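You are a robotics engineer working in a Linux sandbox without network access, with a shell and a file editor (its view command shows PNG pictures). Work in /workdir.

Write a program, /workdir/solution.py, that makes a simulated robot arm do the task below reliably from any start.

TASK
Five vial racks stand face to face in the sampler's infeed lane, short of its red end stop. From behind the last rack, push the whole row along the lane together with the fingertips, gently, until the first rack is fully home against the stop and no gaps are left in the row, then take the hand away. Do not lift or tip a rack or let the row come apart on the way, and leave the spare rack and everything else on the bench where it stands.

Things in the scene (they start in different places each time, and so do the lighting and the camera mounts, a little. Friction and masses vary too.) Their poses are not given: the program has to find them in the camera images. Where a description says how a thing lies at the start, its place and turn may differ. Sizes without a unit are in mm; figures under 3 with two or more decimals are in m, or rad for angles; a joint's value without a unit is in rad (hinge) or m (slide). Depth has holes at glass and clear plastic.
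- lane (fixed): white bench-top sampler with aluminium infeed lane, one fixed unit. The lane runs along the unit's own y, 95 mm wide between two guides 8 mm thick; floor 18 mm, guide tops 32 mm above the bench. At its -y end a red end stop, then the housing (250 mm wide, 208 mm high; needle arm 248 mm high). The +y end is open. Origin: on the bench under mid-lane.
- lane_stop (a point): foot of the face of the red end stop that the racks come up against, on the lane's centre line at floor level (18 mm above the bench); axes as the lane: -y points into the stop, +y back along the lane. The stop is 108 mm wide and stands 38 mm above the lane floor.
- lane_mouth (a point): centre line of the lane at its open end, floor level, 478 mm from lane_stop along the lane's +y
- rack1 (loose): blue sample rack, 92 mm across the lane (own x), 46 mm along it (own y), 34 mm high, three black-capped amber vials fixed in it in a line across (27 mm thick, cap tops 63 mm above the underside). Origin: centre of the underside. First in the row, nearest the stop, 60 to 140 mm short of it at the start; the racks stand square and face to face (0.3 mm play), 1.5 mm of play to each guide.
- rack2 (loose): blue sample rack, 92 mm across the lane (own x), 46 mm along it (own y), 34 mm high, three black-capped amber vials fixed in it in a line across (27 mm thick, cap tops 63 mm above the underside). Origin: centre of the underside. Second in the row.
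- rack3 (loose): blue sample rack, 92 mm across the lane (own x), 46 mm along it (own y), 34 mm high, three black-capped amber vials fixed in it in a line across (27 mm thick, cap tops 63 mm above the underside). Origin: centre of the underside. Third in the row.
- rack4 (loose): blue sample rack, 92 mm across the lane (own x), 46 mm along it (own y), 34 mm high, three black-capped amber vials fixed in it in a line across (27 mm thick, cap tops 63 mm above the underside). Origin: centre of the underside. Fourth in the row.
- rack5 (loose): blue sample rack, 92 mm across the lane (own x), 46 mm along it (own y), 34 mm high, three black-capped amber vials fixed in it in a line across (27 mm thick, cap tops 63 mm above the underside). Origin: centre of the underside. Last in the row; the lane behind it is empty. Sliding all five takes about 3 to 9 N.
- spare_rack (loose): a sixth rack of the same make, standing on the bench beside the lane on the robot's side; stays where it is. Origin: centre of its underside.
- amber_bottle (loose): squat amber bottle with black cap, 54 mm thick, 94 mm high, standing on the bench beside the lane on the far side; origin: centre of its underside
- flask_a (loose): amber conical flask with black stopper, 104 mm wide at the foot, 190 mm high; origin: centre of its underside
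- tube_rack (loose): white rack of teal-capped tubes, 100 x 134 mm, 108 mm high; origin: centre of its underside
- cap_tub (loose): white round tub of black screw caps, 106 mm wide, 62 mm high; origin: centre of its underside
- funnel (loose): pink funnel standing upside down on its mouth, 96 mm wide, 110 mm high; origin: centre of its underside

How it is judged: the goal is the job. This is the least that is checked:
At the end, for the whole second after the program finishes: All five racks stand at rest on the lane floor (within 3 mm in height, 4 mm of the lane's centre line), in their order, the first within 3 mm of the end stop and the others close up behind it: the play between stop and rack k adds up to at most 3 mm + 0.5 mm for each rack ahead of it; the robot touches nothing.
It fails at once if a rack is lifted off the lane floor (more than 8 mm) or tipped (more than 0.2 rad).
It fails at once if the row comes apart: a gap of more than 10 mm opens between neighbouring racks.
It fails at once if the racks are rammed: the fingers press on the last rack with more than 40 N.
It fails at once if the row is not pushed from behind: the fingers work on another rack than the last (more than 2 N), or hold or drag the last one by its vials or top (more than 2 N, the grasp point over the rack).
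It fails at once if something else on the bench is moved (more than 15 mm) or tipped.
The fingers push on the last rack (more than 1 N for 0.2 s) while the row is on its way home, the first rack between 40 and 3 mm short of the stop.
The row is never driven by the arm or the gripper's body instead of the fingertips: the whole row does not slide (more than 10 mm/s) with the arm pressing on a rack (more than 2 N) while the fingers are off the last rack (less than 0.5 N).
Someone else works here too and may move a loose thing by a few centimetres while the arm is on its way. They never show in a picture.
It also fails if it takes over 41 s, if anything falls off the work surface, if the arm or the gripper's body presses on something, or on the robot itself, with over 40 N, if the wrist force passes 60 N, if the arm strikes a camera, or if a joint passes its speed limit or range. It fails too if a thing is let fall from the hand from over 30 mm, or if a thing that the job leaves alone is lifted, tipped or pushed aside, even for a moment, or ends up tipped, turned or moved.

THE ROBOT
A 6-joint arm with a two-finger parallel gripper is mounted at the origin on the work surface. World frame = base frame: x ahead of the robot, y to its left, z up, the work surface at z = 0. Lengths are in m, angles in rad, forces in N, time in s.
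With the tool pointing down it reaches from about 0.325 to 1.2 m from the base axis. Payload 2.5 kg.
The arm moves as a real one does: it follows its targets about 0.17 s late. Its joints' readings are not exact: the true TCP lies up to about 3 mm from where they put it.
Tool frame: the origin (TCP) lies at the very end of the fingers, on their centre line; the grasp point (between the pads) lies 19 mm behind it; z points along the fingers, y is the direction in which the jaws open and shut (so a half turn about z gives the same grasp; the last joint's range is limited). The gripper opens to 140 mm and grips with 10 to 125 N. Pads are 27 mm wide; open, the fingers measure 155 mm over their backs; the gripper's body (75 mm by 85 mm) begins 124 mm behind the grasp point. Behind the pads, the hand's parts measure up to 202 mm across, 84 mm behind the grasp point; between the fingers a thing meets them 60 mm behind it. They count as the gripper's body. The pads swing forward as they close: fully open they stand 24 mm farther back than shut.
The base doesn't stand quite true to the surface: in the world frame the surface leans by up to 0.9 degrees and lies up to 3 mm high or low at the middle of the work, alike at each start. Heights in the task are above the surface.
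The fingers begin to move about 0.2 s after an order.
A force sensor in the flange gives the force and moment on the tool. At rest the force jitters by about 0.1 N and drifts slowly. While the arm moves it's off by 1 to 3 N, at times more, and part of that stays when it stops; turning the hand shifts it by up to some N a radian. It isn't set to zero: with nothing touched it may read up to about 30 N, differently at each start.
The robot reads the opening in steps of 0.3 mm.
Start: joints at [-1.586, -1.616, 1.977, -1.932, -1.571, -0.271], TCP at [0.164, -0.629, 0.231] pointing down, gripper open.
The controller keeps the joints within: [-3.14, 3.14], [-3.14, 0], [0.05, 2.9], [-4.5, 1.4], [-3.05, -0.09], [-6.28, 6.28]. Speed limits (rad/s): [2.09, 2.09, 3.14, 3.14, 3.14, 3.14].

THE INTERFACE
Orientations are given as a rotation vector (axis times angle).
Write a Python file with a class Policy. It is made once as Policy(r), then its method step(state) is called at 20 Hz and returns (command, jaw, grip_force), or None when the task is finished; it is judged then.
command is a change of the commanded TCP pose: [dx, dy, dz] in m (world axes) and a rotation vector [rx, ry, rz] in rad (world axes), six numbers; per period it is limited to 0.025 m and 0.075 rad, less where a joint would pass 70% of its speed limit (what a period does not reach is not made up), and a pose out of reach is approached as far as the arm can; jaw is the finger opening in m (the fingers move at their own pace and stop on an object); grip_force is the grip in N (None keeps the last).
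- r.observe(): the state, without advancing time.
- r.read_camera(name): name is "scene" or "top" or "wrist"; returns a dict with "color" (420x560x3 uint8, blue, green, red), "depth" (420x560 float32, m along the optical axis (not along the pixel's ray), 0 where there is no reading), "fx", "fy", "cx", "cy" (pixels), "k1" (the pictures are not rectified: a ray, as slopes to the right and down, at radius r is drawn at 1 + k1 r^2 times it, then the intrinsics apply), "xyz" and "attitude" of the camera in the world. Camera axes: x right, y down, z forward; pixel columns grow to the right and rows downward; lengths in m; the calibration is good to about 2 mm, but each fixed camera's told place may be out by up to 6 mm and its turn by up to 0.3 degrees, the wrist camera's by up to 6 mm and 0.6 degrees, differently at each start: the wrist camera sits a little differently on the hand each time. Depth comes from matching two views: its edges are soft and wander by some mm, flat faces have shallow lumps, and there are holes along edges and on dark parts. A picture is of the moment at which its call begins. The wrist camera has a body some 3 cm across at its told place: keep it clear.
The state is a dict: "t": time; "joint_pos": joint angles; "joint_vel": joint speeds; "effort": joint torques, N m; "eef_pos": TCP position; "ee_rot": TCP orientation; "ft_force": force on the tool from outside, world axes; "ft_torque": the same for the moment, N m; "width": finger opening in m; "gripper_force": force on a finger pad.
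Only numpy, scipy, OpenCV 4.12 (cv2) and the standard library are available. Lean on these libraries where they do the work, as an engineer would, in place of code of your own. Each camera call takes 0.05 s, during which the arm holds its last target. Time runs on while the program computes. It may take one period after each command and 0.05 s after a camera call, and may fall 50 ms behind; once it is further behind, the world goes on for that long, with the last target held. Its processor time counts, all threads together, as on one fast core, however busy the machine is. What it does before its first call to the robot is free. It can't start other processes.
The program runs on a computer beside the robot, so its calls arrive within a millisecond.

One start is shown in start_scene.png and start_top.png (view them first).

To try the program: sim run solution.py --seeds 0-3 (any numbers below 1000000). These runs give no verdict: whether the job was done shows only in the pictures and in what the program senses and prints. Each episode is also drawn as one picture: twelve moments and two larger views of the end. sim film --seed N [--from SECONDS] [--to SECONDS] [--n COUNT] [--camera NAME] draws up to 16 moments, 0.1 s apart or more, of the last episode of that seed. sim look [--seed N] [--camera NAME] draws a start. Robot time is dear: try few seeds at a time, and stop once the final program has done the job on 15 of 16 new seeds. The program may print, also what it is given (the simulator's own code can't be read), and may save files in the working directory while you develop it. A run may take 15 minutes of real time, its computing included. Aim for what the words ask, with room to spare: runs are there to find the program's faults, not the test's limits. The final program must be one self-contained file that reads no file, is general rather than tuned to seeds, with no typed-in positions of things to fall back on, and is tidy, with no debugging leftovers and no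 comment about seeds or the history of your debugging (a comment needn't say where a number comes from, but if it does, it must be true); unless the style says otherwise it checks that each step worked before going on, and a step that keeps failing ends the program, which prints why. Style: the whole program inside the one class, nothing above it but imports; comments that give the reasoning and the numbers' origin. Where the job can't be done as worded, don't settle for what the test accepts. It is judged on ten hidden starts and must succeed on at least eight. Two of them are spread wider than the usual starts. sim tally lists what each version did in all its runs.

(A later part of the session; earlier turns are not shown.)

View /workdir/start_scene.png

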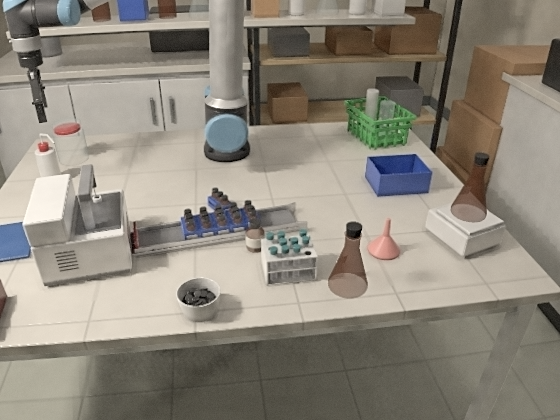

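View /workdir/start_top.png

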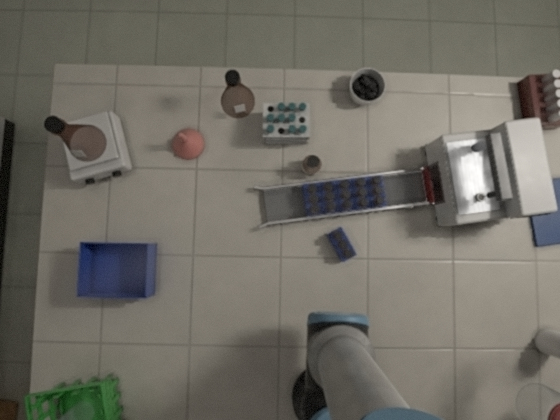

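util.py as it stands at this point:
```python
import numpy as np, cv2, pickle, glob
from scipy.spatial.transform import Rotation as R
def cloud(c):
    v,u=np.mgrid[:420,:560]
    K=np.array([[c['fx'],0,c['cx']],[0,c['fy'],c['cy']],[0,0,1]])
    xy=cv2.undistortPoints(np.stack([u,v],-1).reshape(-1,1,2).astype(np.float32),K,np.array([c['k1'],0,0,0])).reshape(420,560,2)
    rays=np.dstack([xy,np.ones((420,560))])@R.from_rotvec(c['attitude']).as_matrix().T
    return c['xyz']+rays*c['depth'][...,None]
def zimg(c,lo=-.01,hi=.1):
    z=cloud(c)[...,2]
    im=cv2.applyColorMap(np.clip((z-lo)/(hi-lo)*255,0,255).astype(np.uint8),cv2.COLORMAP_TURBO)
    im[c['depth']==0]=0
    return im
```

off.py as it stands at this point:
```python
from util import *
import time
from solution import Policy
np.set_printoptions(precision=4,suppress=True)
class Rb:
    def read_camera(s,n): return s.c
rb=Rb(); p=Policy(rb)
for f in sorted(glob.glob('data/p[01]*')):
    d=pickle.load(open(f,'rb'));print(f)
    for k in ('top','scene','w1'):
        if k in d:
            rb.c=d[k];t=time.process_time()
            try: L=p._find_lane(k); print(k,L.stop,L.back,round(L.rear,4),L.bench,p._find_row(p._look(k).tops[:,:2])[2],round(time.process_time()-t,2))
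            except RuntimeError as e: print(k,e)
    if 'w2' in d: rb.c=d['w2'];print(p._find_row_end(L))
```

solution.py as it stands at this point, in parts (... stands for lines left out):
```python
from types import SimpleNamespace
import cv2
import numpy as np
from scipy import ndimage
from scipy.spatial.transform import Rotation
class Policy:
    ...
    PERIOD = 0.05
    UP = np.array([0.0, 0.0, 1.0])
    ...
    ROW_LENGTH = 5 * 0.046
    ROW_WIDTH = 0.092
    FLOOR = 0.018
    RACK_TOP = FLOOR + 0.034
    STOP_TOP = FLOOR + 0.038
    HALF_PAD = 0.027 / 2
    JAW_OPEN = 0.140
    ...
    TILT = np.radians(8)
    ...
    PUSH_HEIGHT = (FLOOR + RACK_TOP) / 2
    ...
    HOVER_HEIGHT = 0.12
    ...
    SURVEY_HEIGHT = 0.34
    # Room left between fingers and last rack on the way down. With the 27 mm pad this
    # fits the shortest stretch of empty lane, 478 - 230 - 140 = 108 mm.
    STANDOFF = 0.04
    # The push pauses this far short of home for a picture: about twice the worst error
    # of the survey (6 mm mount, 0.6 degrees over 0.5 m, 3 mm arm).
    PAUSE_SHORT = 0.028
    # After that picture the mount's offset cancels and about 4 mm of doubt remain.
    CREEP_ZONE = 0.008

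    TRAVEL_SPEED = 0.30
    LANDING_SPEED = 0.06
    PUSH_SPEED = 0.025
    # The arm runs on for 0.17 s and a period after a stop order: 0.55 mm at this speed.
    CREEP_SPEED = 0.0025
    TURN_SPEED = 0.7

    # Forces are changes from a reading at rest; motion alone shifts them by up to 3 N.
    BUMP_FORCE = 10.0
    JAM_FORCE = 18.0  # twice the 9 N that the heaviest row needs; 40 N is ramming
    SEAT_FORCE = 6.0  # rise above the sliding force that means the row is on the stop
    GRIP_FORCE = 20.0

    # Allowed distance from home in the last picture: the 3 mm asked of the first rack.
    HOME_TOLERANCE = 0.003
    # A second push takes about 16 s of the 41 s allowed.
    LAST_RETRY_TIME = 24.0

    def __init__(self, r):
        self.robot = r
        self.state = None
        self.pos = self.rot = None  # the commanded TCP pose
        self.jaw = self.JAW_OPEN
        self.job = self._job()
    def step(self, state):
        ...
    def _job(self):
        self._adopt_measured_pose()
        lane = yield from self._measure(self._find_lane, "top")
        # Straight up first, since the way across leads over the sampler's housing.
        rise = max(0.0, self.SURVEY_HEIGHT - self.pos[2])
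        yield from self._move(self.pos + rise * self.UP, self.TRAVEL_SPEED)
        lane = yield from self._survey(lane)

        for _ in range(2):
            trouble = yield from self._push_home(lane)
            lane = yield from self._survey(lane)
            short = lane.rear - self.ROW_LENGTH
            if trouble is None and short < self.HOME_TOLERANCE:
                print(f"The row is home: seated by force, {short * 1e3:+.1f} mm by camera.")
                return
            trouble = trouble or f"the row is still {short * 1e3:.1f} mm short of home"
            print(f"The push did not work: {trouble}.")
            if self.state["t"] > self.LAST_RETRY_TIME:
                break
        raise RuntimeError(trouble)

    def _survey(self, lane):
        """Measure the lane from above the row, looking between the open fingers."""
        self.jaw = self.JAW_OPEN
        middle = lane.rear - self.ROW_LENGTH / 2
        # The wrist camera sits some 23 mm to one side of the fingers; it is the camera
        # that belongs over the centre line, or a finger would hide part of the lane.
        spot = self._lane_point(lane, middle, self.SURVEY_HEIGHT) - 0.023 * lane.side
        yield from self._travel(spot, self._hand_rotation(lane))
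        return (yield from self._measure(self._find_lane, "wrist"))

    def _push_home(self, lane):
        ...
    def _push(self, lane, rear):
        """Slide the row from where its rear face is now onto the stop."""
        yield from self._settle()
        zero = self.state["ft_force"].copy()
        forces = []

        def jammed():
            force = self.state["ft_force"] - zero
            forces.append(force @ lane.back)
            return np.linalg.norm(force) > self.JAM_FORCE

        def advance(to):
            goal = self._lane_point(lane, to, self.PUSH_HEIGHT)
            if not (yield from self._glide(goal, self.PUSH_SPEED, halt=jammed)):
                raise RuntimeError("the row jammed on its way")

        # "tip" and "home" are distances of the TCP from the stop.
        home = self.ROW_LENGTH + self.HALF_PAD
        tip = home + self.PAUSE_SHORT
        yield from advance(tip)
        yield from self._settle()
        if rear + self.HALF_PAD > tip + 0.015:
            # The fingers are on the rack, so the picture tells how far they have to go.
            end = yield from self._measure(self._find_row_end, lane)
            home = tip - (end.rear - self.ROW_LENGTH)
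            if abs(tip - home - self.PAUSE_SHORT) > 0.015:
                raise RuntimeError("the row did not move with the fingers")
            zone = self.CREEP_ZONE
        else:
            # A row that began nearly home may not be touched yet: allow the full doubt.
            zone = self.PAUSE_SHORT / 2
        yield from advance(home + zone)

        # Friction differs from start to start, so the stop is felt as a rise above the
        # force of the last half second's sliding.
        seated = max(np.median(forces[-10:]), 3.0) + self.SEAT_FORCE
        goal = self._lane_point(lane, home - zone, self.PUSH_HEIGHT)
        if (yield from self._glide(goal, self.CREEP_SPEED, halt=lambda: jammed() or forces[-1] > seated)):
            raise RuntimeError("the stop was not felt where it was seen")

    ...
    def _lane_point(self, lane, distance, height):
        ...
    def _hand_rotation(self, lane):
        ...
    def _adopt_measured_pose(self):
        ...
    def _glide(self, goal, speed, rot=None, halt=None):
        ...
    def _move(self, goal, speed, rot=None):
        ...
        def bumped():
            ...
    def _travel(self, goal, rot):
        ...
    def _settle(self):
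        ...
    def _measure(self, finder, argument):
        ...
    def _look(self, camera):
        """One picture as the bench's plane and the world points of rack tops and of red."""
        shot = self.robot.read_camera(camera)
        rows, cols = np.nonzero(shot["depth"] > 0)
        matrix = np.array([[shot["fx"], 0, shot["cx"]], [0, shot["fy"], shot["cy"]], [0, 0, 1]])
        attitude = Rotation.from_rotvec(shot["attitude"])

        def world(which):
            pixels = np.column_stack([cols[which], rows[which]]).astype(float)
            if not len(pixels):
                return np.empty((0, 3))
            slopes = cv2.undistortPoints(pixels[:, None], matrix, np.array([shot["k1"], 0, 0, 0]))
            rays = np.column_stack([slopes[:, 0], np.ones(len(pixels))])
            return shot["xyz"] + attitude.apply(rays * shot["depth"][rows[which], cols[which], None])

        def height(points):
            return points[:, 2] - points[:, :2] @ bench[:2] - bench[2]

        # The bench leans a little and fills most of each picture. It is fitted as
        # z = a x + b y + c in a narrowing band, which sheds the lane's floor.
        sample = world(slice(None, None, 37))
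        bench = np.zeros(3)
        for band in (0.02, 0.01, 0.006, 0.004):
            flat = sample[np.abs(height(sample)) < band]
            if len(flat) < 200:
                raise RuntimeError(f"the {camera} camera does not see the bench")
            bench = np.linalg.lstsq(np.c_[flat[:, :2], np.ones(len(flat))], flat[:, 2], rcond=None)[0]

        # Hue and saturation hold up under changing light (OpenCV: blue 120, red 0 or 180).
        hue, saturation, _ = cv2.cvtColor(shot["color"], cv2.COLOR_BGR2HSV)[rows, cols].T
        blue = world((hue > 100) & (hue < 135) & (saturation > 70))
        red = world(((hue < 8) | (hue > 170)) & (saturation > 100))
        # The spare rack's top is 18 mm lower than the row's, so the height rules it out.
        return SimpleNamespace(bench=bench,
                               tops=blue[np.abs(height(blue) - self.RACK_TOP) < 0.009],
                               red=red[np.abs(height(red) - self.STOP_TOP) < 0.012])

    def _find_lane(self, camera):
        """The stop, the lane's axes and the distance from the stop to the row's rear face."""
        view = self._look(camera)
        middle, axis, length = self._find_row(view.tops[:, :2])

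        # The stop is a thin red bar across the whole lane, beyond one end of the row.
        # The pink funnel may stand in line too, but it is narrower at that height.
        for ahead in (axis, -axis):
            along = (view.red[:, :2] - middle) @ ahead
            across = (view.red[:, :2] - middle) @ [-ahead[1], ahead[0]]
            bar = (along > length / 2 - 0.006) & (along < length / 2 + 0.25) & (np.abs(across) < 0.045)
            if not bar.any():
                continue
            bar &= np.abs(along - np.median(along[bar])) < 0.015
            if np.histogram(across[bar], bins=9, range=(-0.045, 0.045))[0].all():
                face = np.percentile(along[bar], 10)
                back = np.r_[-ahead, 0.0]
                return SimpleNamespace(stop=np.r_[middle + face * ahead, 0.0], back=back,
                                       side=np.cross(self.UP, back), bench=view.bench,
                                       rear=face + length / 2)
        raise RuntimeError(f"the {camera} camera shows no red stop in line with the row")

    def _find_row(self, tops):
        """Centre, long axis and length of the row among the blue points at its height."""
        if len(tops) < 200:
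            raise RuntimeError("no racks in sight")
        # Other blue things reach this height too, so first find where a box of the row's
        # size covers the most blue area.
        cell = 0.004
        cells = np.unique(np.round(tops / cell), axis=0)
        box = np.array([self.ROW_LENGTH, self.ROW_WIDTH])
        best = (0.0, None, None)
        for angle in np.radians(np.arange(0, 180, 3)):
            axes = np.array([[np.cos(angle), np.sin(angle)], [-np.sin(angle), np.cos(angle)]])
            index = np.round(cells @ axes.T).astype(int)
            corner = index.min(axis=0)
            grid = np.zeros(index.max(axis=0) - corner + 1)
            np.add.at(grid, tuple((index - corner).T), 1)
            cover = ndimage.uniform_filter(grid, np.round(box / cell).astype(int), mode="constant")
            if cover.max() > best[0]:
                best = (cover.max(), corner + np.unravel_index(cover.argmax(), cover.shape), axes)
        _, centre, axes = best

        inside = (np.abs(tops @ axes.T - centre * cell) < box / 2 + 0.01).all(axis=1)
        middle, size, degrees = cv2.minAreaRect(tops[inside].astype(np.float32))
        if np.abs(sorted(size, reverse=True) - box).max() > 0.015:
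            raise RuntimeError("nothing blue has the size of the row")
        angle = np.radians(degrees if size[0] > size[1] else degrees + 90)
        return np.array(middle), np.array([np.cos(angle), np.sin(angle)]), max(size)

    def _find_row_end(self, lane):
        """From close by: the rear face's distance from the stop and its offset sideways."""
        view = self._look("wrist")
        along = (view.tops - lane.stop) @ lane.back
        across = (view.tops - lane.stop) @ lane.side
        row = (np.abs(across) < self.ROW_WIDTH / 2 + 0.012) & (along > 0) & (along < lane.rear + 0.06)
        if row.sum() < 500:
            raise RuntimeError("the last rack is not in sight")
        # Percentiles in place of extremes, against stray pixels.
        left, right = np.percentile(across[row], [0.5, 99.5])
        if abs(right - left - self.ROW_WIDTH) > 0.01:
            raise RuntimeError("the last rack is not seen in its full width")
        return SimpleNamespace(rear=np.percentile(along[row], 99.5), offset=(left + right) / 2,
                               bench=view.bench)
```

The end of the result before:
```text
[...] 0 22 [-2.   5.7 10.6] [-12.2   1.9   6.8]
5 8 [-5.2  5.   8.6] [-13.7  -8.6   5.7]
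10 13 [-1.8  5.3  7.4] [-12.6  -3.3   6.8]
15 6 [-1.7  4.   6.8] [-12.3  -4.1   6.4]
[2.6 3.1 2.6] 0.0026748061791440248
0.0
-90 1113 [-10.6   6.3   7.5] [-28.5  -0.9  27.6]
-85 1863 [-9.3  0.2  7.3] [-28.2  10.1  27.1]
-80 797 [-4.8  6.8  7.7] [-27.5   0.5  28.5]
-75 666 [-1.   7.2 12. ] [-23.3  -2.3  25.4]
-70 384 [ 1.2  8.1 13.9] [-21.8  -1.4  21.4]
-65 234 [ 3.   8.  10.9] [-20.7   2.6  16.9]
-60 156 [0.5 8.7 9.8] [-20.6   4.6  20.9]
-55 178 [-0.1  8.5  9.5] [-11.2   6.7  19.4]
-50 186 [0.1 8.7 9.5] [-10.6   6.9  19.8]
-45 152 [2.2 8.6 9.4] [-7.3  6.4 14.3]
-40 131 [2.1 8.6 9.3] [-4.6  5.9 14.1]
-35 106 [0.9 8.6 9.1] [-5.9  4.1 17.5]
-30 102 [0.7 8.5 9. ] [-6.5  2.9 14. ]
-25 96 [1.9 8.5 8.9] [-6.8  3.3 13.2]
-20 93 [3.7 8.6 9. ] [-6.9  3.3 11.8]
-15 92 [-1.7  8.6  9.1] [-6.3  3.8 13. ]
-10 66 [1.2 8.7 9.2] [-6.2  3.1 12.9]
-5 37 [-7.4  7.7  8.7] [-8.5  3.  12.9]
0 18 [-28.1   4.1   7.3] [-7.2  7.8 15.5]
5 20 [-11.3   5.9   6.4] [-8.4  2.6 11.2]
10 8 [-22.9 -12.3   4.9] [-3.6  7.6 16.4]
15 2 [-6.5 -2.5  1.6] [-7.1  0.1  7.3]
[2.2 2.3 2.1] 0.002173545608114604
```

```bash
cd /workdir; cat > wrap.txt <<'E'


import pickle, time
_P = Policy
class _R:
    def __init__(s, r, p): s.r = r; s.p = p
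    def read_camera(s, n):
        c = s.r.read_camera(n); s.p.shots.append((s.p.state['t'], n, c)); return c
class Policy(_P):
    def __init__(s, r):
        s.shots = []; s.log = []
        super().__init__(_R(r, s))
    def _find_lane(s, c):
        L = super()._find_lane(c); s.L = L
        print('%.2f' % s.state['t'], c, L.stop.round(4), L.back.round(4), round(L.rear, 4), L.bench.round(4)); return L
    def _find_row_end(s, l):
        e = super()._find_row_end(l)
        print('%.2f end rear %.4f off %.4f tip %.4f' % (s.state['t'], e.rear, e.offset, (s.state['eef_pos']-l.stop)@l.back), e.bench.round(4)); s.L2 = l; return e
    def step(s, st):
        o = super().step(st)
        s.log.append((st, s.pos.copy()))
        if o is None:
            pickle.dump(dict(log=s.log, shots=s.shots, L=vars(s.L2) if hasattr(s,'L2') else None), open('/workdir/data/r_%d.pkl' % time.time_ns(), 'wb'))
        return o
E
cat solution.py wrap.txt > dev.py; sim run dev.py --seeds 4-5
cat > plot.py <<'E'
from util import *
import sys
fs=sorted(glob.glob('data/r_*'))[-int(sys.argv[1]):]
ims=[]
for f in fs:
    d=pickle.load(open(f,'rb'));L=d['L']
    t=np.array([s['t'] for s,_ in d['log']]);F=np.array([s['ft_force'] for s,_ in d['log']]);P=np.array([s['eef_pos'] for s,_ in d['log']])
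    F=F-F[0];s=(P-L['stop'])@L['back']
    im=np.full((300,1300,3),255,np.uint8)
    for v in range(-5,25,5): cv2.line(im,(0,230-v*9),(1300,230-v*9),(200,200,200)); cv2.putText(im,str(v),(0,230-v*9),0,.4,(0,0,0))
    for v in range(0,32,2): cv2.putText(im,str(v),(v*42,295),0,.4,(0,0,0))
    for y,c in ((F@L['back'],(0,0,255)),(F@L['side'],(0,160,0)),(F[:,2],(255,0,0)),((s-.24)*100,(0,0,0)),(P[:,2]*50,(150,150,0))):
        cv2.polylines(im,[np.c_[t*42,230-y*9].astype(np.int32)],False,c)
    ims.append(np.hstack([im,cv2.resize(d['shots'][-1][2]['color'][20:320,210:360],(150,300))]))
    i=np.argmax(F@L['back'])
    if len(sys.argv)>2:
        for k in range(i-10,i+6): print('%.2f s %.2f cmd %.2f F %.1f'%(t[k],s[k]*1e3,(d['log'][k][1]-L['stop'])@L['back']*1e3,F[k]@L['back']))
cv2.imwrite('pics/plot.png',np.vstack(ims))
E
python3 plot.py 2 v
```

View /workdir/pics/plot.png

```text
seed 4: ran (22.2 s)
  peaks (forces smoothed over 0.04 s; joint_speed as a share of its limit): {'wrist_N': 9.66, 'joint_speed': 0.37}
  printed:
    0.00 top [ 0.4714 -0.1609  0.    ] [0.112  0.9937 0.    ] 0.3204 [ 0.0141  0.0047 -0.0108]
    4.25 wrist [ 0.4719 -0.1643  0.    ] [0.1057 0.9944 0.    ] 0.3234 [ 0.0142  0.0028 -0.0161]
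    6.00 end rear 0.3206 off -0.0005 tip 0.3769 [ 0.0151  0.0012 -0.0154]
    13.35 end rear 0.2590 off -0.0000 tip 0.2720 [ 0.0143  0.0018 -0.0149]
    20.85 wrist [ 0.4707 -0.1654  0.    ] [0.1118 0.9937 0.    ] 0.232 [ 0.0139  0.0025 -0.0159]
    The row is home: seated by force, +2.0 mm by camera.
seed 5: ran (21.7 s)
  peaks (forces smoothed over 0.04 s; joint_speed as a share of its limit): {'wrist_N': 10.21, 'joint_speed': 0.33}
  printed:
    0.00 top [ 0.5213 -0.2716  0.    ] [0.0172 0.9999 0.    ] 0.3195 [ 0.0138  0.0038 -0.0199]
    4.00 wrist [ 0.5182 -0.2726  0.    ] [0.0234 0.9997 0.    ] 0.3211 [ 0.0124  0.0001 -0.008 ]
    5.70 end rear 0.3203 off 0.0012 tip 0.3746 [ 0.0135 -0.0014 -0.009 ]
    13.00 end rear 0.2567 off -0.0006 tip 0.2720 [ 0.0126 -0.0007 -0.0093]
    20.35 wrist [ 0.5181 -0.2736  0.    ] [0.0217 0.9998 0.    ] 0.2306 [ 0.0124 -0.0002 -0.008 ]
    The row is home: seated by force, +0.6 mm by camera.
seed 4 drawn, picture: /workdir/pics/film_8_4.png
seed 5 drawn, picture: /workdir/pics/film_8_5.png
2 run
16.30 s 247.76 cmd 246.80 F 3.0
16.35 s 247.65 cmd 246.68 F 2.8
16.40 s 247.55 cmd 246.55 F 3.9
16.45 s 247.49 cmd 246.43 F 4.9
16.50 s 247.43 cmd 246.30 F 5.6
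16.55 s 247.38 cmd 246.18 F 6.5
16.60 s 247.33 cmd 246.06 F 7.5
16.65 s 247.27 cmd 245.93 F 8.9
16.70 s 247.22 cmd 245.81 F 9.6
16.75 s 247.17 cmd 247.17 F 10.8
16.80 s 247.13 cmd 247.48 F 11.7
16.85 s 247.27 cmd 248.11 F 10.3
16.90 s 247.41 cmd 249.05 F 7.1
16.95 s 247.61 cmd 250.30 F 3.5
17.00 s 247.91 cmd 251.55 F 1.2
17.05 s 248.54 cmd 252.80 F 0.7
16.90 s 245.14 cmd 244.21 F 3.7
16.95 s 245.01 cmd 244.08 F 4.2
17.00 s 244.89 cmd 243.96 F 4.2
17.05 s 244.78 cmd 243.83 F 5.0
17.10 s 244.73 cmd 243.71 F 5.9
17.15 s 244.67 cmd 243.59 F 7.0
17.20 s 244.62 cmd 243.46 F 8.1
17.25 s 244.56 cmd 243.34 F 8.8
17.30 s 244.50 cmd 243.21 F 10.2
17.35 s 244.46 cmd 244.46 F 11.3
17.40 s 244.41 cmd 244.77 F 12.2
17.45 s 244.54 cmd 245.39 F 10.8
17.50 s 244.68 cmd 246.33 F 7.6
17.55 s 244.87 cmd 247.58 F 4.2
17.60 s 245.19 cmd 248.83 F 1.6
17.65 s 245.83 cmd 250.08 F 1.8
```

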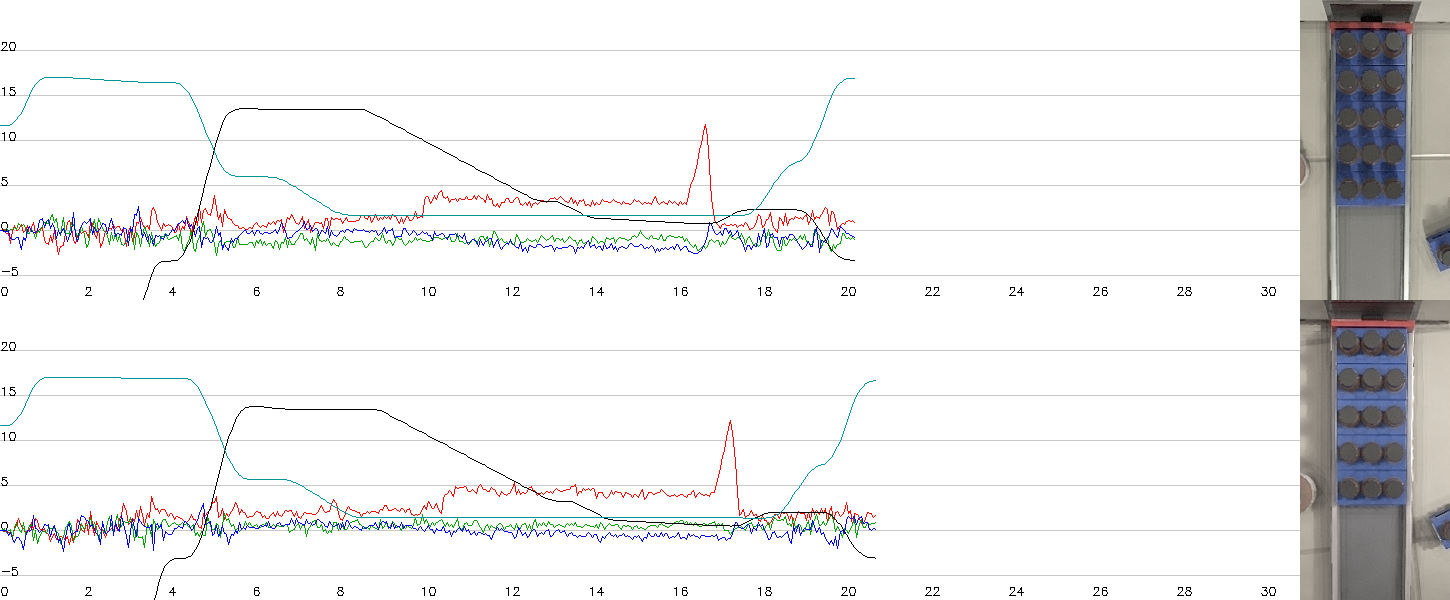

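View /workdir/pics/film_8_4.png

```bash
cd /workdir; python3 - <<'E'
from util import *
from solution import Policy
class Rb:
    def read_camera(s,n): return s.c
rb=Rb(); p=Policy(rb)
ims=[]
for f in sorted(glob.glob('data/r_*')):
    d=pickle.load(open(f,'rb'))
    ims.append(np.hstack([d['shots'][3][2]['color'],cv2.resize(d['shots'][-1][2]['color'][20:125,210:350],None,fx=4,fy=4,interpolation=cv2.INTER_CUBIC)]))
    for k in (1,-1):
        rb.c=d['shots'][k][2];L=p._find_lane('wrist');v=p._look('wrist')
        a=(v.red-L.stop)@L.back;b=(v.red-L.stop)@L.side;m=(abs(a)<.03)&(abs(b)<.045)
        t=(v.tops-L.stop)@L.back;b=(v.tops-L.stop)@L.side;t=t[(abs(b)<.05)&(t>-.01)&(t<.4)]
        print(k,(np.percentile(a[m],[1,10,50,90,97,99])*1e3).round(1),(np.percentile(t,[0,.5,2,98,99.5,100])*1e3).round(1),L.rear)
cv2.imwrite('pics/a.png',np.vstack(ims))
E
```

View /workdir/pics/a.png

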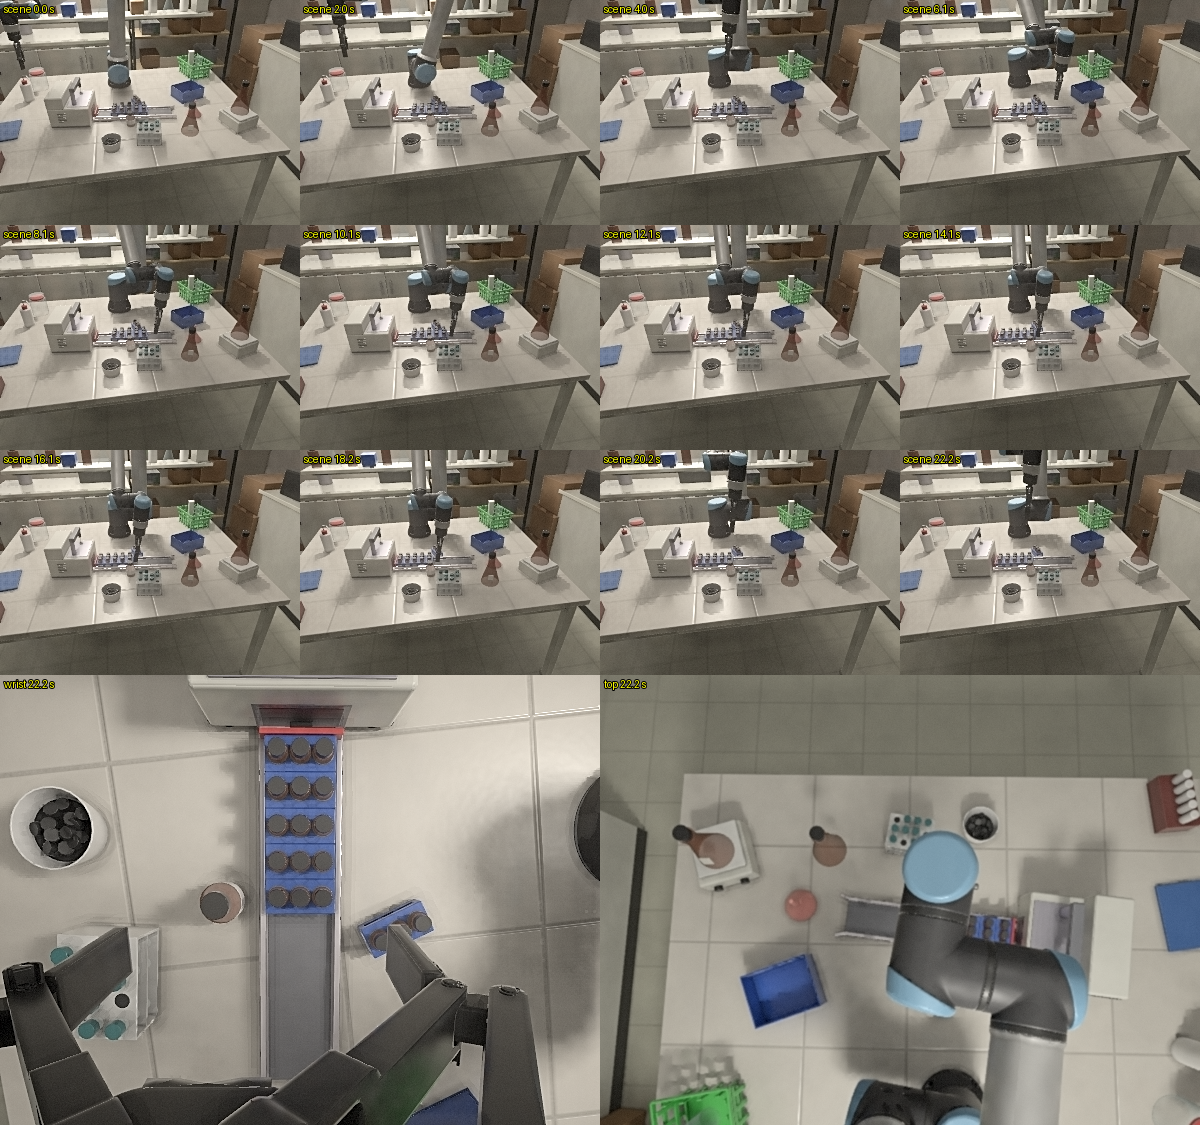

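```text
1 [-12.2  -8.8  -2.4   0.    0.6   0.9] [ 90.3  91.9  94.  314.8 319.4 321.1] 0.3211328146040552
-1 [-11.6  -7.7  -3.   -0.    0.5   0.9] [  1.3   2.5   5.1 226.9 228.7 230.6] 0.23055521859711325
1 [-11.9  -9.1  -2.5  -0.    0.6   1. ] [ 89.5  91.6  93.4 317.  320.9 323.4] 0.32344676695908214
-1 [-11.8  -8.8  -3.2  -0.    0.7   0.9] [  1.    2.5   5.  228.4 230.6 232. ] 0.23195142594055534
```

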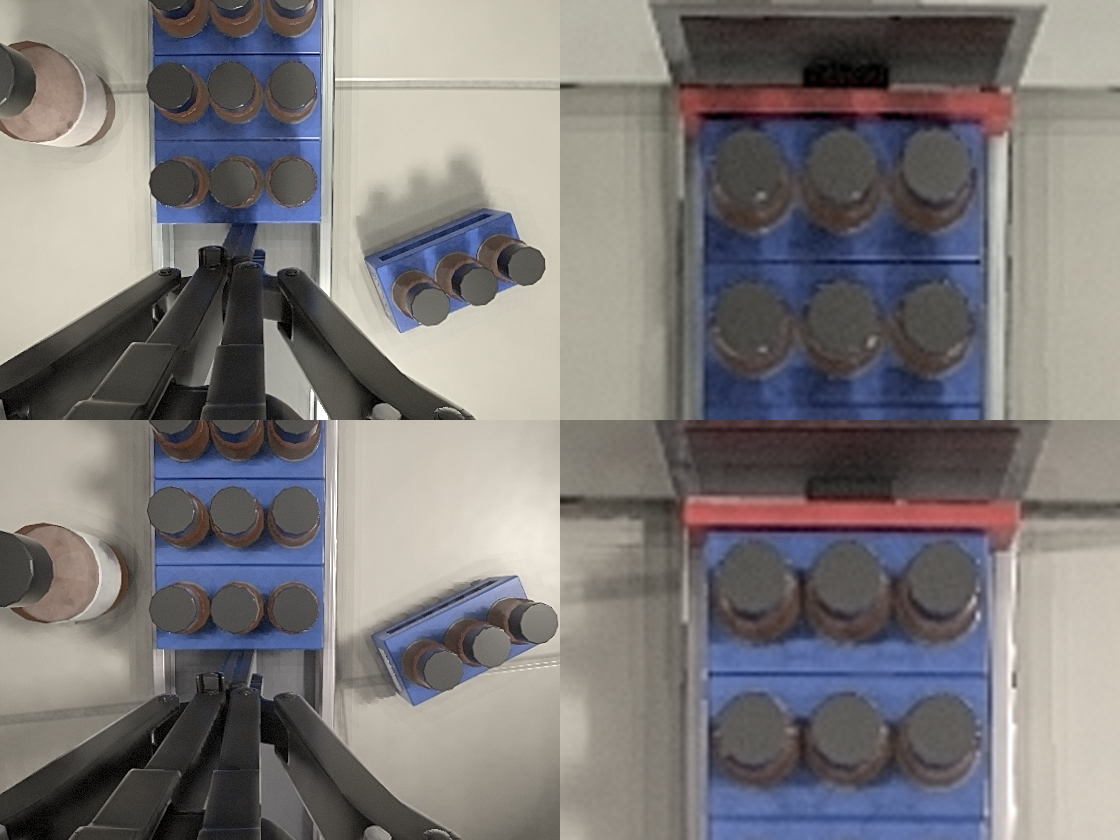

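```bash
cd /workdir; python3 - <<'E'
s=open('solution.py').read()
def rep(a,b):
    global s
    assert s.count(a)==1,a
    s=s.replace(a,b)
rep('''        middle = lane.rear - self.ROW_LENGTH / 2
''','''        # The camera looks a little ahead of the fingers: 30 mm behind the half-way point
        # it has both the stop and the last rack well inside the picture.
        middle = lane.rear / 2 + 0.03
''')
rep('''    # After that picture the mount's offset cancels and about 4 mm of doubt remain.
    CREEP_ZONE = 0.008
''','''    # After that picture the mount's offset cancels and about 5 mm of doubt remain;
    # the creep begins at twice that.
    CREEP_ZONE = 0.010
''')
rep('''    BUMP_FORCE = 10.0
    JAM_FORCE = 18.0  # twice the 9 N that the heaviest row needs; 40 N is ramming
''','''    BUMP_FORCE = 12.0
    LIGHT_ROW, HEAVY_ROW = 3.0, 9.0  # the task's range for sliding all five racks
    JAM_FORCE = 2 * HEAVY_ROW  # well short of the 40 N that count as ramming
''')
rep('''            zone = self.CREEP_ZONE
        else:
            # A row that began nearly home may not be touched yet: allow the full doubt.
            zone = self.PAUSE_SHORT / 2
''','''            zone, least_sliding = self.CREEP_ZONE, self.LIGHT_ROW
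        else:
            # A row that began nearly home may not be touched yet, so neither its place
            # nor its friction has been felt: allow for the worst of both.
            zone, least_sliding = self.PAUSE_SHORT / 2, self.HEAVY_ROW
''')
rep("max(np.median(forces[-10:]), 3.0)","max(np.median(forces[-10:]), least_sliding)")
rep('''        return SimpleNamespace(rear=np.percentile(along[row], 99.5), offset=(left + right) / 2,
                               bench=view.bench)
''','''        # The fingers mirror the racks' blue, so the rear edge is read to either side of them.
        offset = (left + right) / 2
        flanks = row & (np.abs(across - offset) > 0.022)
        return SimpleNamespace(rear=np.percentile(along[flanks], 99.5), offset=offset, bench=view.bench)
''')
rep('''                face = np.percentile(along[bar], 10)
''','''                face = np.percentile(along[bar], 5)  # the near edge, but for stray pixels
''')
rep('''        if (yield from self._glide(goal, self.CREEP_SPEED, halt=lambda: jammed() or forces[-1] > seated)):
''','''        unresisted = yield from self._glide(goal, self.CREEP_SPEED,
                                            halt=lambda: jammed() or forces[-1] > seated)
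        if unresisted:
''')
open('solution.py','w').write(s)
E
cat > fault.txt <<'E'

_Q = Policy
class Policy(_Q):
    n = 0
    def _push(s, lane, rear):
        s.n += 1
        if s.n == 1:
            yield from s._settle()
            z = s.state['ft_force'].copy(); p = s.pos.copy()
            yield from s._glide(p - .028*s.UP, .012, halt=lambda: s.state['ft_force'][2]-z[2] > 3)
            print('floor clearance %.1f mm' % ((p[2]-s.state['eef_pos'][2])*1e3))
            yield from s._glide(p, .06)
            yield from s._glide(s._lane_point(lane, .2435+.012, s.PUSH_HEIGHT), .04)
            raise RuntimeError('injected fault')
        yield from super()._push(lane, rear)
E
cat solution.py wrap.txt fault.txt > dev_fault.py; sim run dev_fault.py --seeds 6-8; python3 plot.py 3
```

View /workdir/pics/plot.png

```text
seed 6: ran (1.55 s)
  peaks (forces smoothed over 0.04 s; joint_speed as a share of its limit): {'wrist_N': 0.04, 'joint_speed': 0.0}
  printed:
    Gave up at 0.2 s: nothing blue has the size of the row
seed 7: ran (38.6 s)
  peaks (forces smoothed over 0.04 s; joint_speed as a share of its limit): {'wrist_N': 32.43, 'joint_speed': 0.32}
  printed:
    0.00 top [ 0.5574 -0.2753  0.    ] [0.0443 0.999  0.    ] 0.3589 [ 0.0191  0.0029 -0.0161]
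    4.05 wrist [ 0.5552 -0.2701  0.    ] [0.0395 0.9992 0.    ] 0.3605 [ 0.0099  0.0065 -0.005 ]
    5.90 end rear 0.3568 off -0.0013 tip 0.4139 [ 0.0107  0.005  -0.0063]
    floor clearance 17.8 mm
    18.80 wrist [ 0.5537 -0.2706  0.    ] [0.0453 0.999  0.    ] 0.2466 [ 0.0096  0.0065 -0.0049]
    The push did not work: injected fault.
    20.45 end rear 0.2449 off -0.0017 tip 0.2999 [ 0.0101  0.0057 -0.0058]
    37.25 wrist [ 0.554  -0.2721  0.    ] [0.0428 0.9991 0.    ] 0.2303 [ 0.0096  0.0069 -0.0047]
    The row is home: seated by force, +0.3 mm by camera.
seed 8: ran (36.55 s)
  peaks (forces smoothed over 0.04 s; joint_speed as a share of its limit): {'wrist_N': 37.8, 'joint_speed': 0.33}
  printed:
    0.00 top [ 0.5488 -0.2819  0.    ] [-0.2098  0.9777  0.    ] 0.3222 [ 0.0136  0.0017 -0.004 ]
    3.90 wrist [ 0.5451 -0.2766  0.    ] [-0.1942  0.981   0.    ] 0.3251 [ 0.0077  0.0017 -0.0081]
    5.70 end rear 0.3208 off 0.0007 tip 0.3785 [ 0.0087  0.0002 -0.0075]
    floor clearance 15.6 mm
    17.55 wrist [ 0.5441 -0.2773  0.    ] [-0.1907  0.9817  0.    ] 0.2469 [ 0.0078  0.0021 -0.008 ]
    The push did not work: injected fault.
    19.25 end rear 0.2453 off 0.0006 tip 0.3003 [ 0.0081  0.0008 -0.0074]
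    35.20 wrist [ 0.5451 -0.2785  0.    ] [-0.1986  0.9801  0.    ] 0.2331 [ 0.0077  0.0022 -0.008 ]
    The push did not work: the row is still 3.1 mm short of home.
    Gave up at 35.2 s: the row is still 3.1 mm short of home
seed 6 drawn, picture: /workdir/pics/film_11_6.png
seed 7 drawn, picture: /workdir/pics/film_11_7.png
seed 8 drawn, picture: /workdir/pics/film_11_8.png
3 run
Traceback (most recent call last):
  File "/workdir/plot.py", line 8, in <module>
    F=F-F[0];s=(P-L['stop'])@L['back']
                  ~^^^^^^^^
TypeError: 'NoneType' object is not subscriptable
```

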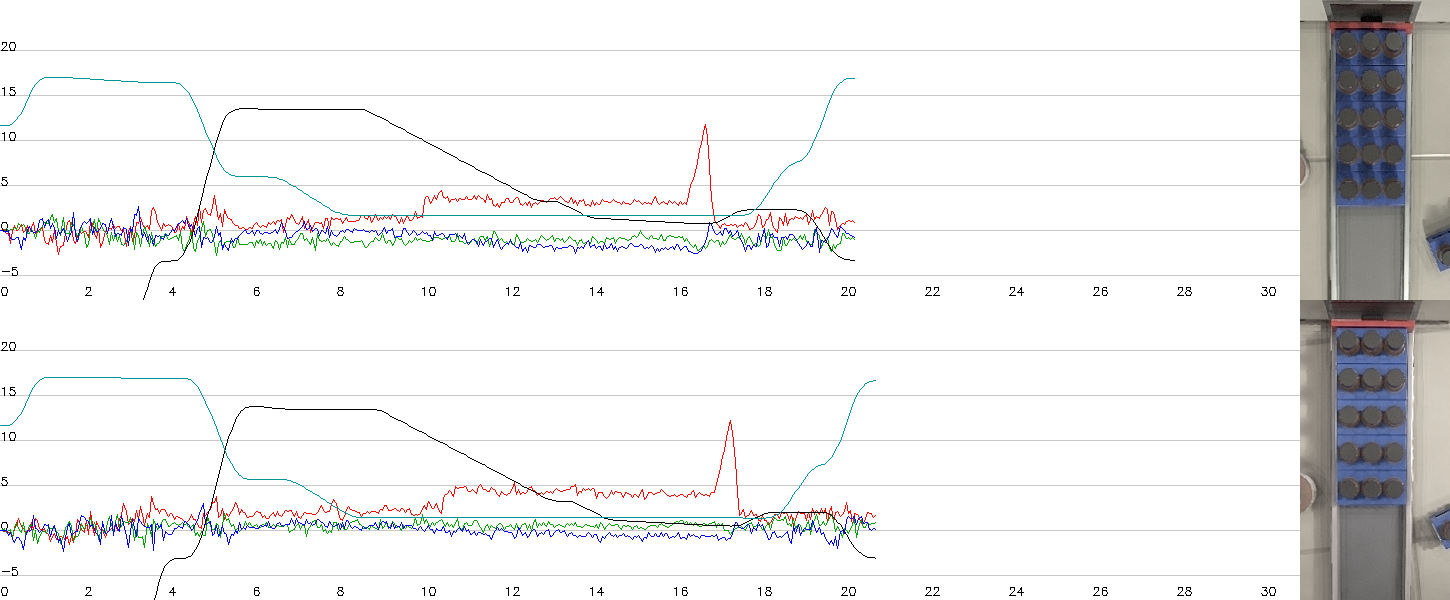

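```bash
cd /workdir; sed -i "s/L=d\['L'\]$/L=d['L']\n    if L is None: continue/; s/\*42/*32/g; s/range(0,32,2)/range(0,42,2)/" plot.py; python3 plot.py 3; python3 - <<'E'
from util import *
from solution import Policy
class Rb:
    def read_camera(s,n): return s.c
rb=Rb(); p=Policy(rb)
ims=[]
for f in sorted(glob.glob('data/r_*'))[-3:]:
    d=pickle.load(open(f,'rb'))
    if d['L'] is None:
        c=rb.c=d['shots'][0][2];v=p._look('top');print(v.bench,len(v.tops))
        h=cv2.cvtColor(c['color'],cv2.COLOR_BGR2HSV)
        m=((h[...,0]>100)&(h[...,0]<135)&(h[...,1]>70)).astype(np.uint8)*255
        a=[cv2.resize(x[130:280,230:480],None,fx=3,fy=3,interpolation=cv2.INTER_NEAREST) for x in (c['color'],zimg(c),cv2.merge([m]*3),cv2.merge([h[...,1]]*3))]
        cv2.imwrite('pics/a.png',np.vstack([np.hstack(a[:2]),np.hstack(a[2:])]))
        continue
    rb.c=d['shots'][-1][2];L=p._find_lane('wrist');v=p._look('wrist')
    t=(v.tops-L.stop)@L.back;b=(v.tops-L.stop)@L.side;t=t[(abs(b)<.05)&(t>-.01)&(t<.4)]
    print((np.percentile(t,[0,.5,2,98,99.5,100])*1e3).round(1),L.rear)
E
```

View /workdir/pics/plot.png

View /workdir/pics/a.png

```text
[ 0.01531223  0.00072897 -0.01053719] 1143
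[  1.9   2.4   3.7 228.5 231.6 233.1] 0.23312065918251773
[  1.6   2.2   3.7 225.9 228.9 230.3] 0.23031978799923666
```

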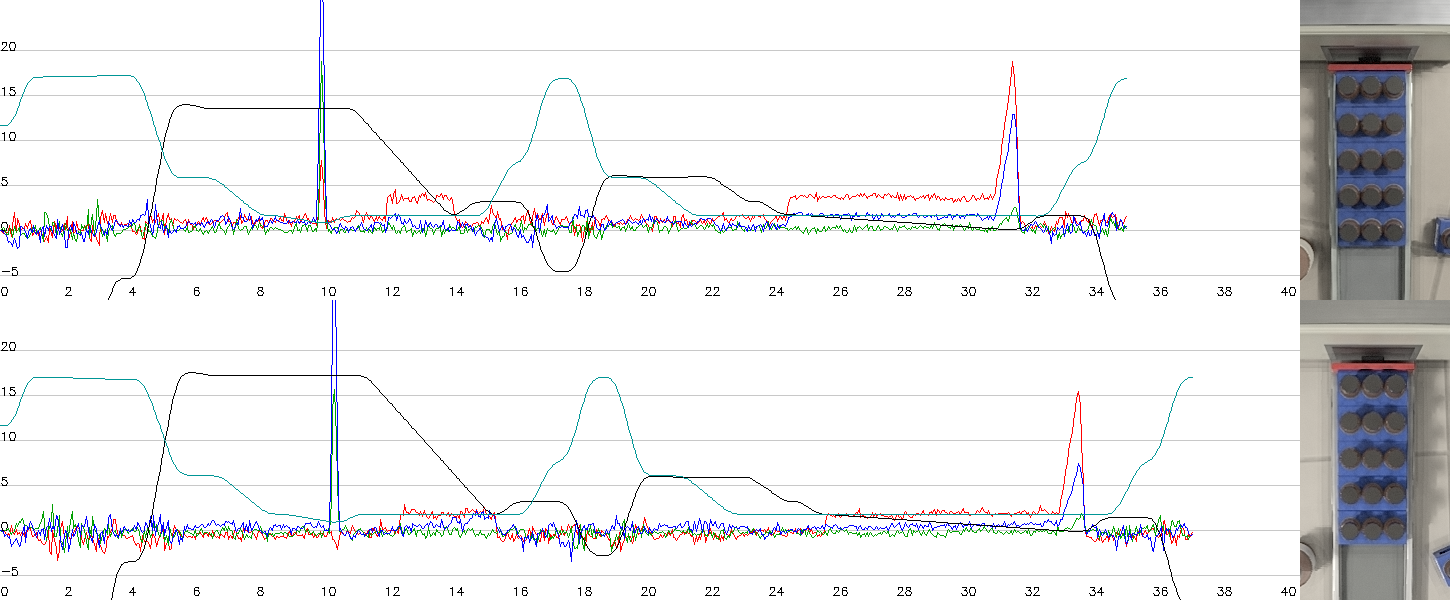

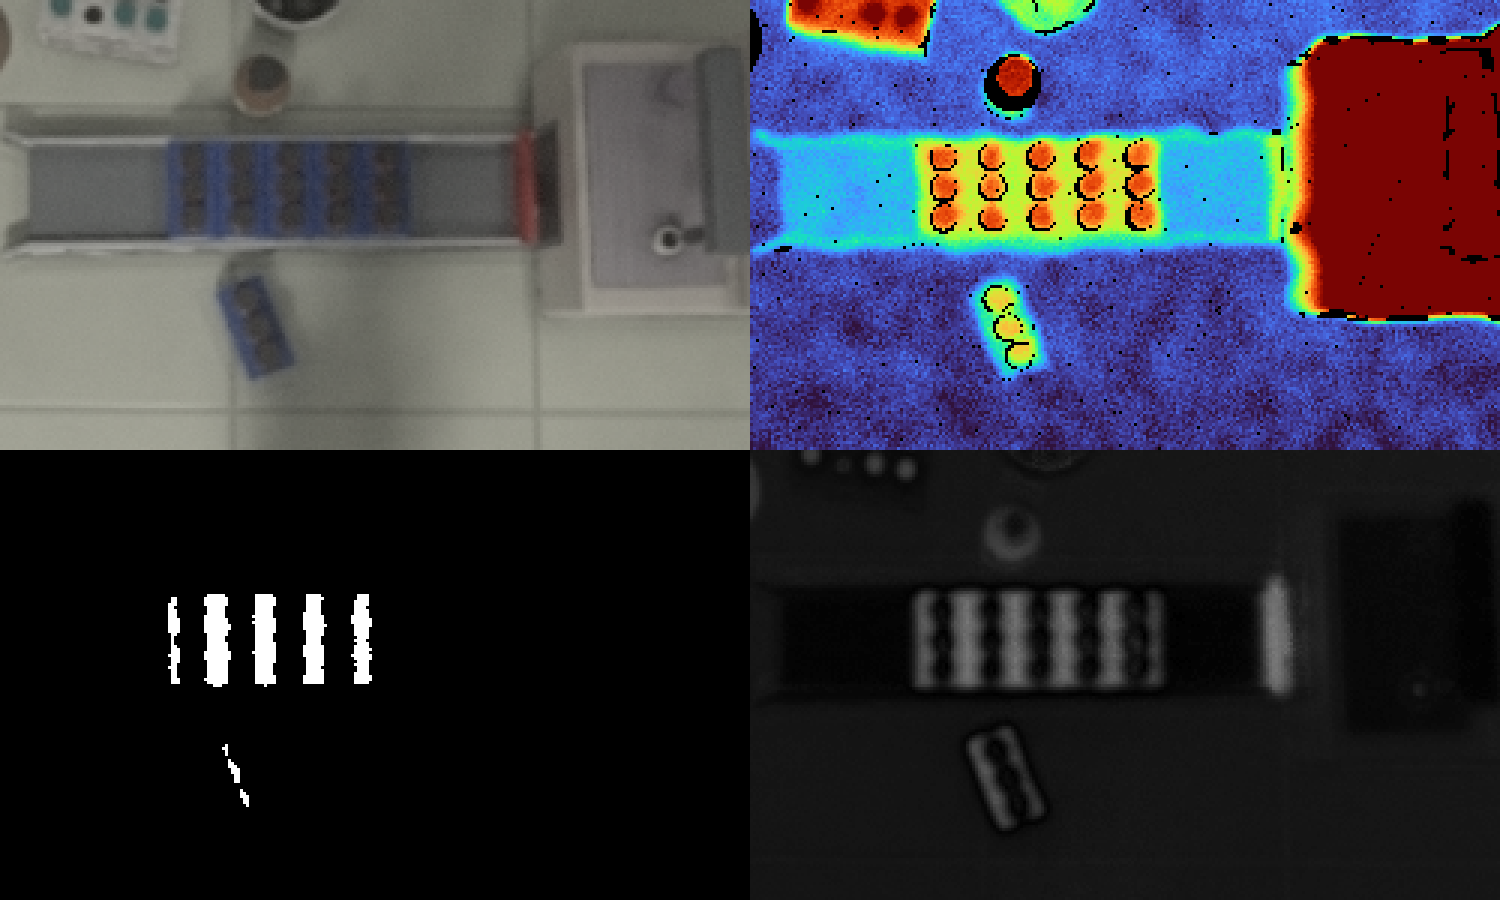

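```bash
cd /workdir; python3 - <<'E'
s=open('solution.py').read()
def rep(a,b):
    global s
    assert s.count(a)==1,a
    s=s.replace(a,b)
rep('''        # Hue and saturation hold up under changing light (OpenCV: blue 120, red 0 or 180).
''','''        # Hue holds up under changing light (OpenCV: blue 120, red 0 or 180). Colours can
        # be pale, so the saturation limits are low and the heights do most of the sorting.
''')
rep("(saturation > 70))","(saturation > 40))")
rep("(saturation > 100))","(saturation > 65))")
rep('''        middle, axis, length = self._find_row(view.tops[:, :2])
''','''        # From afar the thin blue strip at an end of the row may be lost, and the vials
        # next to it (37 mm together); that still places the wrist camera well enough.
        slack = 0.012 if camera == "wrist" else 0.045
        middle, axis, length = self._find_row(view.tops[:, :2], slack)
''')
rep("def _find_row(self, tops):","def _find_row(self, tops, slack):")
rep("box).max() > 0.015:","box).max() > slack:")
rep('''                                       rear=face + length / 2)''','''                                       front=face - length / 2, rear=face + length / 2)''')
rep("The stop, the lane's axes and the distance from the stop to the row's rear face.","The stop, the lane's axes, and the distances from the stop to the row's two ends.")
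rep('''            short = lane.rear - self.ROW_LENGTH
            if trouble is None and short < self.HOME_TOLERANCE:
                print(f"The row is home: seated by force, {short * 1e3:+.1f} mm by camera.")
                return
            trouble = trouble or f"the row is still {short * 1e3:.1f} mm short of home"
''','''            play = lane.rear - self.ROW_LENGTH
            seen = f"{lane.front * 1e3:.1f} mm at the stop, {play * 1e3:.1f} mm in all"
            if trouble is None and lane.front < self.FRONT_PLAY and play < self.TOTAL_PLAY:
                print(f"The row is seated. The camera reads {seen}.")
                return
            trouble = trouble or f"the camera still reads {seen}"
''')
rep('''    # Allowed distance from home in the last picture: the 3 mm asked of the first rack.
    HOME_TOLERANCE = 0.003
    # A second push takes about 16 s of the 41 s allowed.
    LAST_RETRY_TIME = 24.0
''','''    # The play the task allows before the first rack, and added up to the fifth.
    FRONT_PLAY = 0.003
    TOTAL_PLAY = 0.005
    # A second push may take 18 s of the 41 s allowed.
    LAST_RETRY_TIME = 23.0
''')
rep('''    # The arm runs on for 0.17 s and a period after a stop order: 0.55 mm at this speed.
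    CREEP_SPEED = 0.0025
''','''    # Against the stop the force grows by about 8 N per commanded mm (measured), and for
    # two periods after a halt: some 3 N of overshoot at this speed.
    CREEP_SPEED = 0.004
''')
rep("    BUMP_FORCE = 12.0\n","    BUMP_FORCE = 12.0  # well above that, in moves that should touch nothing\n")
open('solution.py','w').write(s)
E
cat > off.py <<'E'
from util import *
from solution import Policy
np.set_printoptions(precision=4,suppress=True)
class Rb:
    def read_camera(s,n): return s.c
rb=Rb(); p=Policy(rb)
def deg(c,sat,gain):
    c=dict(c);x=c['color'].astype(float);g=x.mean(2,keepdims=True)
    c['color']=np.clip((g+(x-g)*sat)*gain,0,255).astype(np.uint8);return c
for f in sorted(glob.glob('data/*.pkl')):
    d=pickle.load(open(f,'rb'))
    if 'shots' in d: S=[(n,c) for _,n,c in d['shots']];S=[S[0]]+([S[1],S[-1]] if d['L'] else [])
    else: S=[('top',d['top'])]+([('wrist',d['w1'])] if 'w1' in d else [])
    for n,c in S:
        o=[]
        for sat,gain in ((1,1),(.65,1),(1.4,1),(1,.5),(.8,[.9,1,1.1]),(1,[1.12,1,.9])):
            rb.c=deg(c,sat,np.array(gain))
            try: L=p._find_lane(n);o.append('%5.1f/%5.1f/%5.1f'%(L.front*1e3,L.rear*1e3,np.degrees(np.arctan2(*L.back[:2]))))
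            except RuntimeError as e: o.append(str(e)[-17:])
        print(f[-10:-4],n[:3],' | '.join(o))
E
python3 off.py
```

```text
091890 top  86.5/319.0/-15.9 |  87.3/318.5/-15.9 |  87.0/319.9/-15.4 |  86.4/318.9/-15.9 |  95.6/319.0/-15.5 |  86.5/320.5/-13.7
472542 top 131.8/363.4/  8.5 | 131.7/363.4/  8.7 | 131.9/363.7/  7.7 | 131.8/363.4/  8.5 | 135.7/360.9/  9.4 | 131.8/363.3/  8.4
539219 top  92.9/327.0/ -6.1 |  94.9/326.0/ -6.2 |  94.2/326.7/ -4.7 |  92.8/327.1/ -6.4 | 101.5/323.5/ -6.7 |  93.1/326.9/ -5.9
539219 wri  93.6/326.2/ -6.4 |  93.7/325.3/ -6.3 |  93.6/326.3/ -6.2 |  93.6/326.2/ -6.4 |  93.8/324.0/ -6.7 |  93.6/326.3/ -6.3
548774 top 114.7/344.4/  6.7 | 114.7/344.0/  6.5 | 112.3/344.2/  6.5 | 114.8/344.5/  6.8 | 118.7/343.8/  6.2 | 112.3/344.1/  6.4
548774 wri 117.6/350.8/  6.4 | 117.5/350.8/  6.7 | 117.5/350.9/  6.7 | 117.6/350.8/  6.4 | 117.8/348.4/  6.5 | 117.5/350.9/  6.6
793845 top  84.1/319.2/  2.0 |  86.4/318.9/  1.9 |  84.8/319.3/  1.0 |  84.1/319.2/  2.0 |  91.7/319.4/  2.5 |  83.9/318.5/  1.1
793845 wri  89.8/322.0/  1.4 |  89.7/321.9/  1.7 |  89.7/322.2/  1.9 |  89.8/322.0/  1.4 |  89.8/317.9/  1.5 |  89.8/322.2/  0.9
793845 wri   1.0/230.3/  1.4 |   1.6/230.4/  1.6 |   0.9/230.2/  1.4 |   1.0/230.3/  1.4 |   0.9/228.1/  0.9 |   0.9/230.5/  1.4
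997843 top  88.6/319.2/  7.9 |  88.4/319.1/  7.7 |  88.9/319.7/  7.3 |  88.6/319.2/  7.9 | 125.9/319.3/  7.6 |  88.6/319.5/  6.6
997843 wri  88.8/322.9/  6.6 |  88.9/322.9/  6.0 |  88.9/322.9/  6.1 |  88.8/322.9/  6.6 |  91.9/321.6/  6.0 |  88.6/322.8/  6.8
997843 wri   0.7/232.9/  6.4 |   1.0/233.1/  6.1 |   0.7/233.0/  6.4 |   0.7/232.9/  6.4 |   2.3/231.7/  6.0 |   2.3/234.5/  6.3
366302 top 109.5/343.1/ -0.6 | 111.3/340.1/ -0.6 | 109.2/343.3/ -0.6 | 109.5/343.1/ -0.6 | e size of the row | 108.5/341.8/ -2.6
906344 top  88.1/322.9/-11.4 |  90.1/323.2/-10.8 |  88.2/323.0/-11.7 |  88.1/322.9/-11.4 | 123.4/320.3/-11.9 |  87.8/322.6/-11.7
906344 wri  89.4/325.5/-11.4 |  90.2/325.5/-11.5 |  89.4/325.5/-11.4 |  89.4/325.5/-11.4 |  92.0/324.1/-11.5 |  89.4/325.4/-11.4
906344 wri   1.6/232.8/-11.5 |   1.6/232.9/-11.4 |   1.6/232.9/-11.5 |   1.6/232.9/-11.4 |   2.4/231.8/-11.4 |   2.7/234.2/-10.9
896144 top 127.9/359.8/  1.8 | 127.4/359.2/  2.1 | 128.2/360.1/  1.8 | 127.9/359.7/  1.8 | 128.9/358.4/  3.1 | 127.5/359.4/  1.8
896144 wri 127.4/361.3/  2.2 | 127.4/360.4/  2.1 | 127.4/361.2/  2.2 | 127.4/361.3/  2.2 | 128.7/358.8/  2.5 | 127.5/362.6/  2.7
896144 wri   1.8/231.5/  2.9 |   1.4/231.3/  2.3 |   1.8/231.5/  2.8 |   1.8/231.5/  2.9 |   1.9/230.1/  2.6 |   2.0/231.9/  3.0
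```

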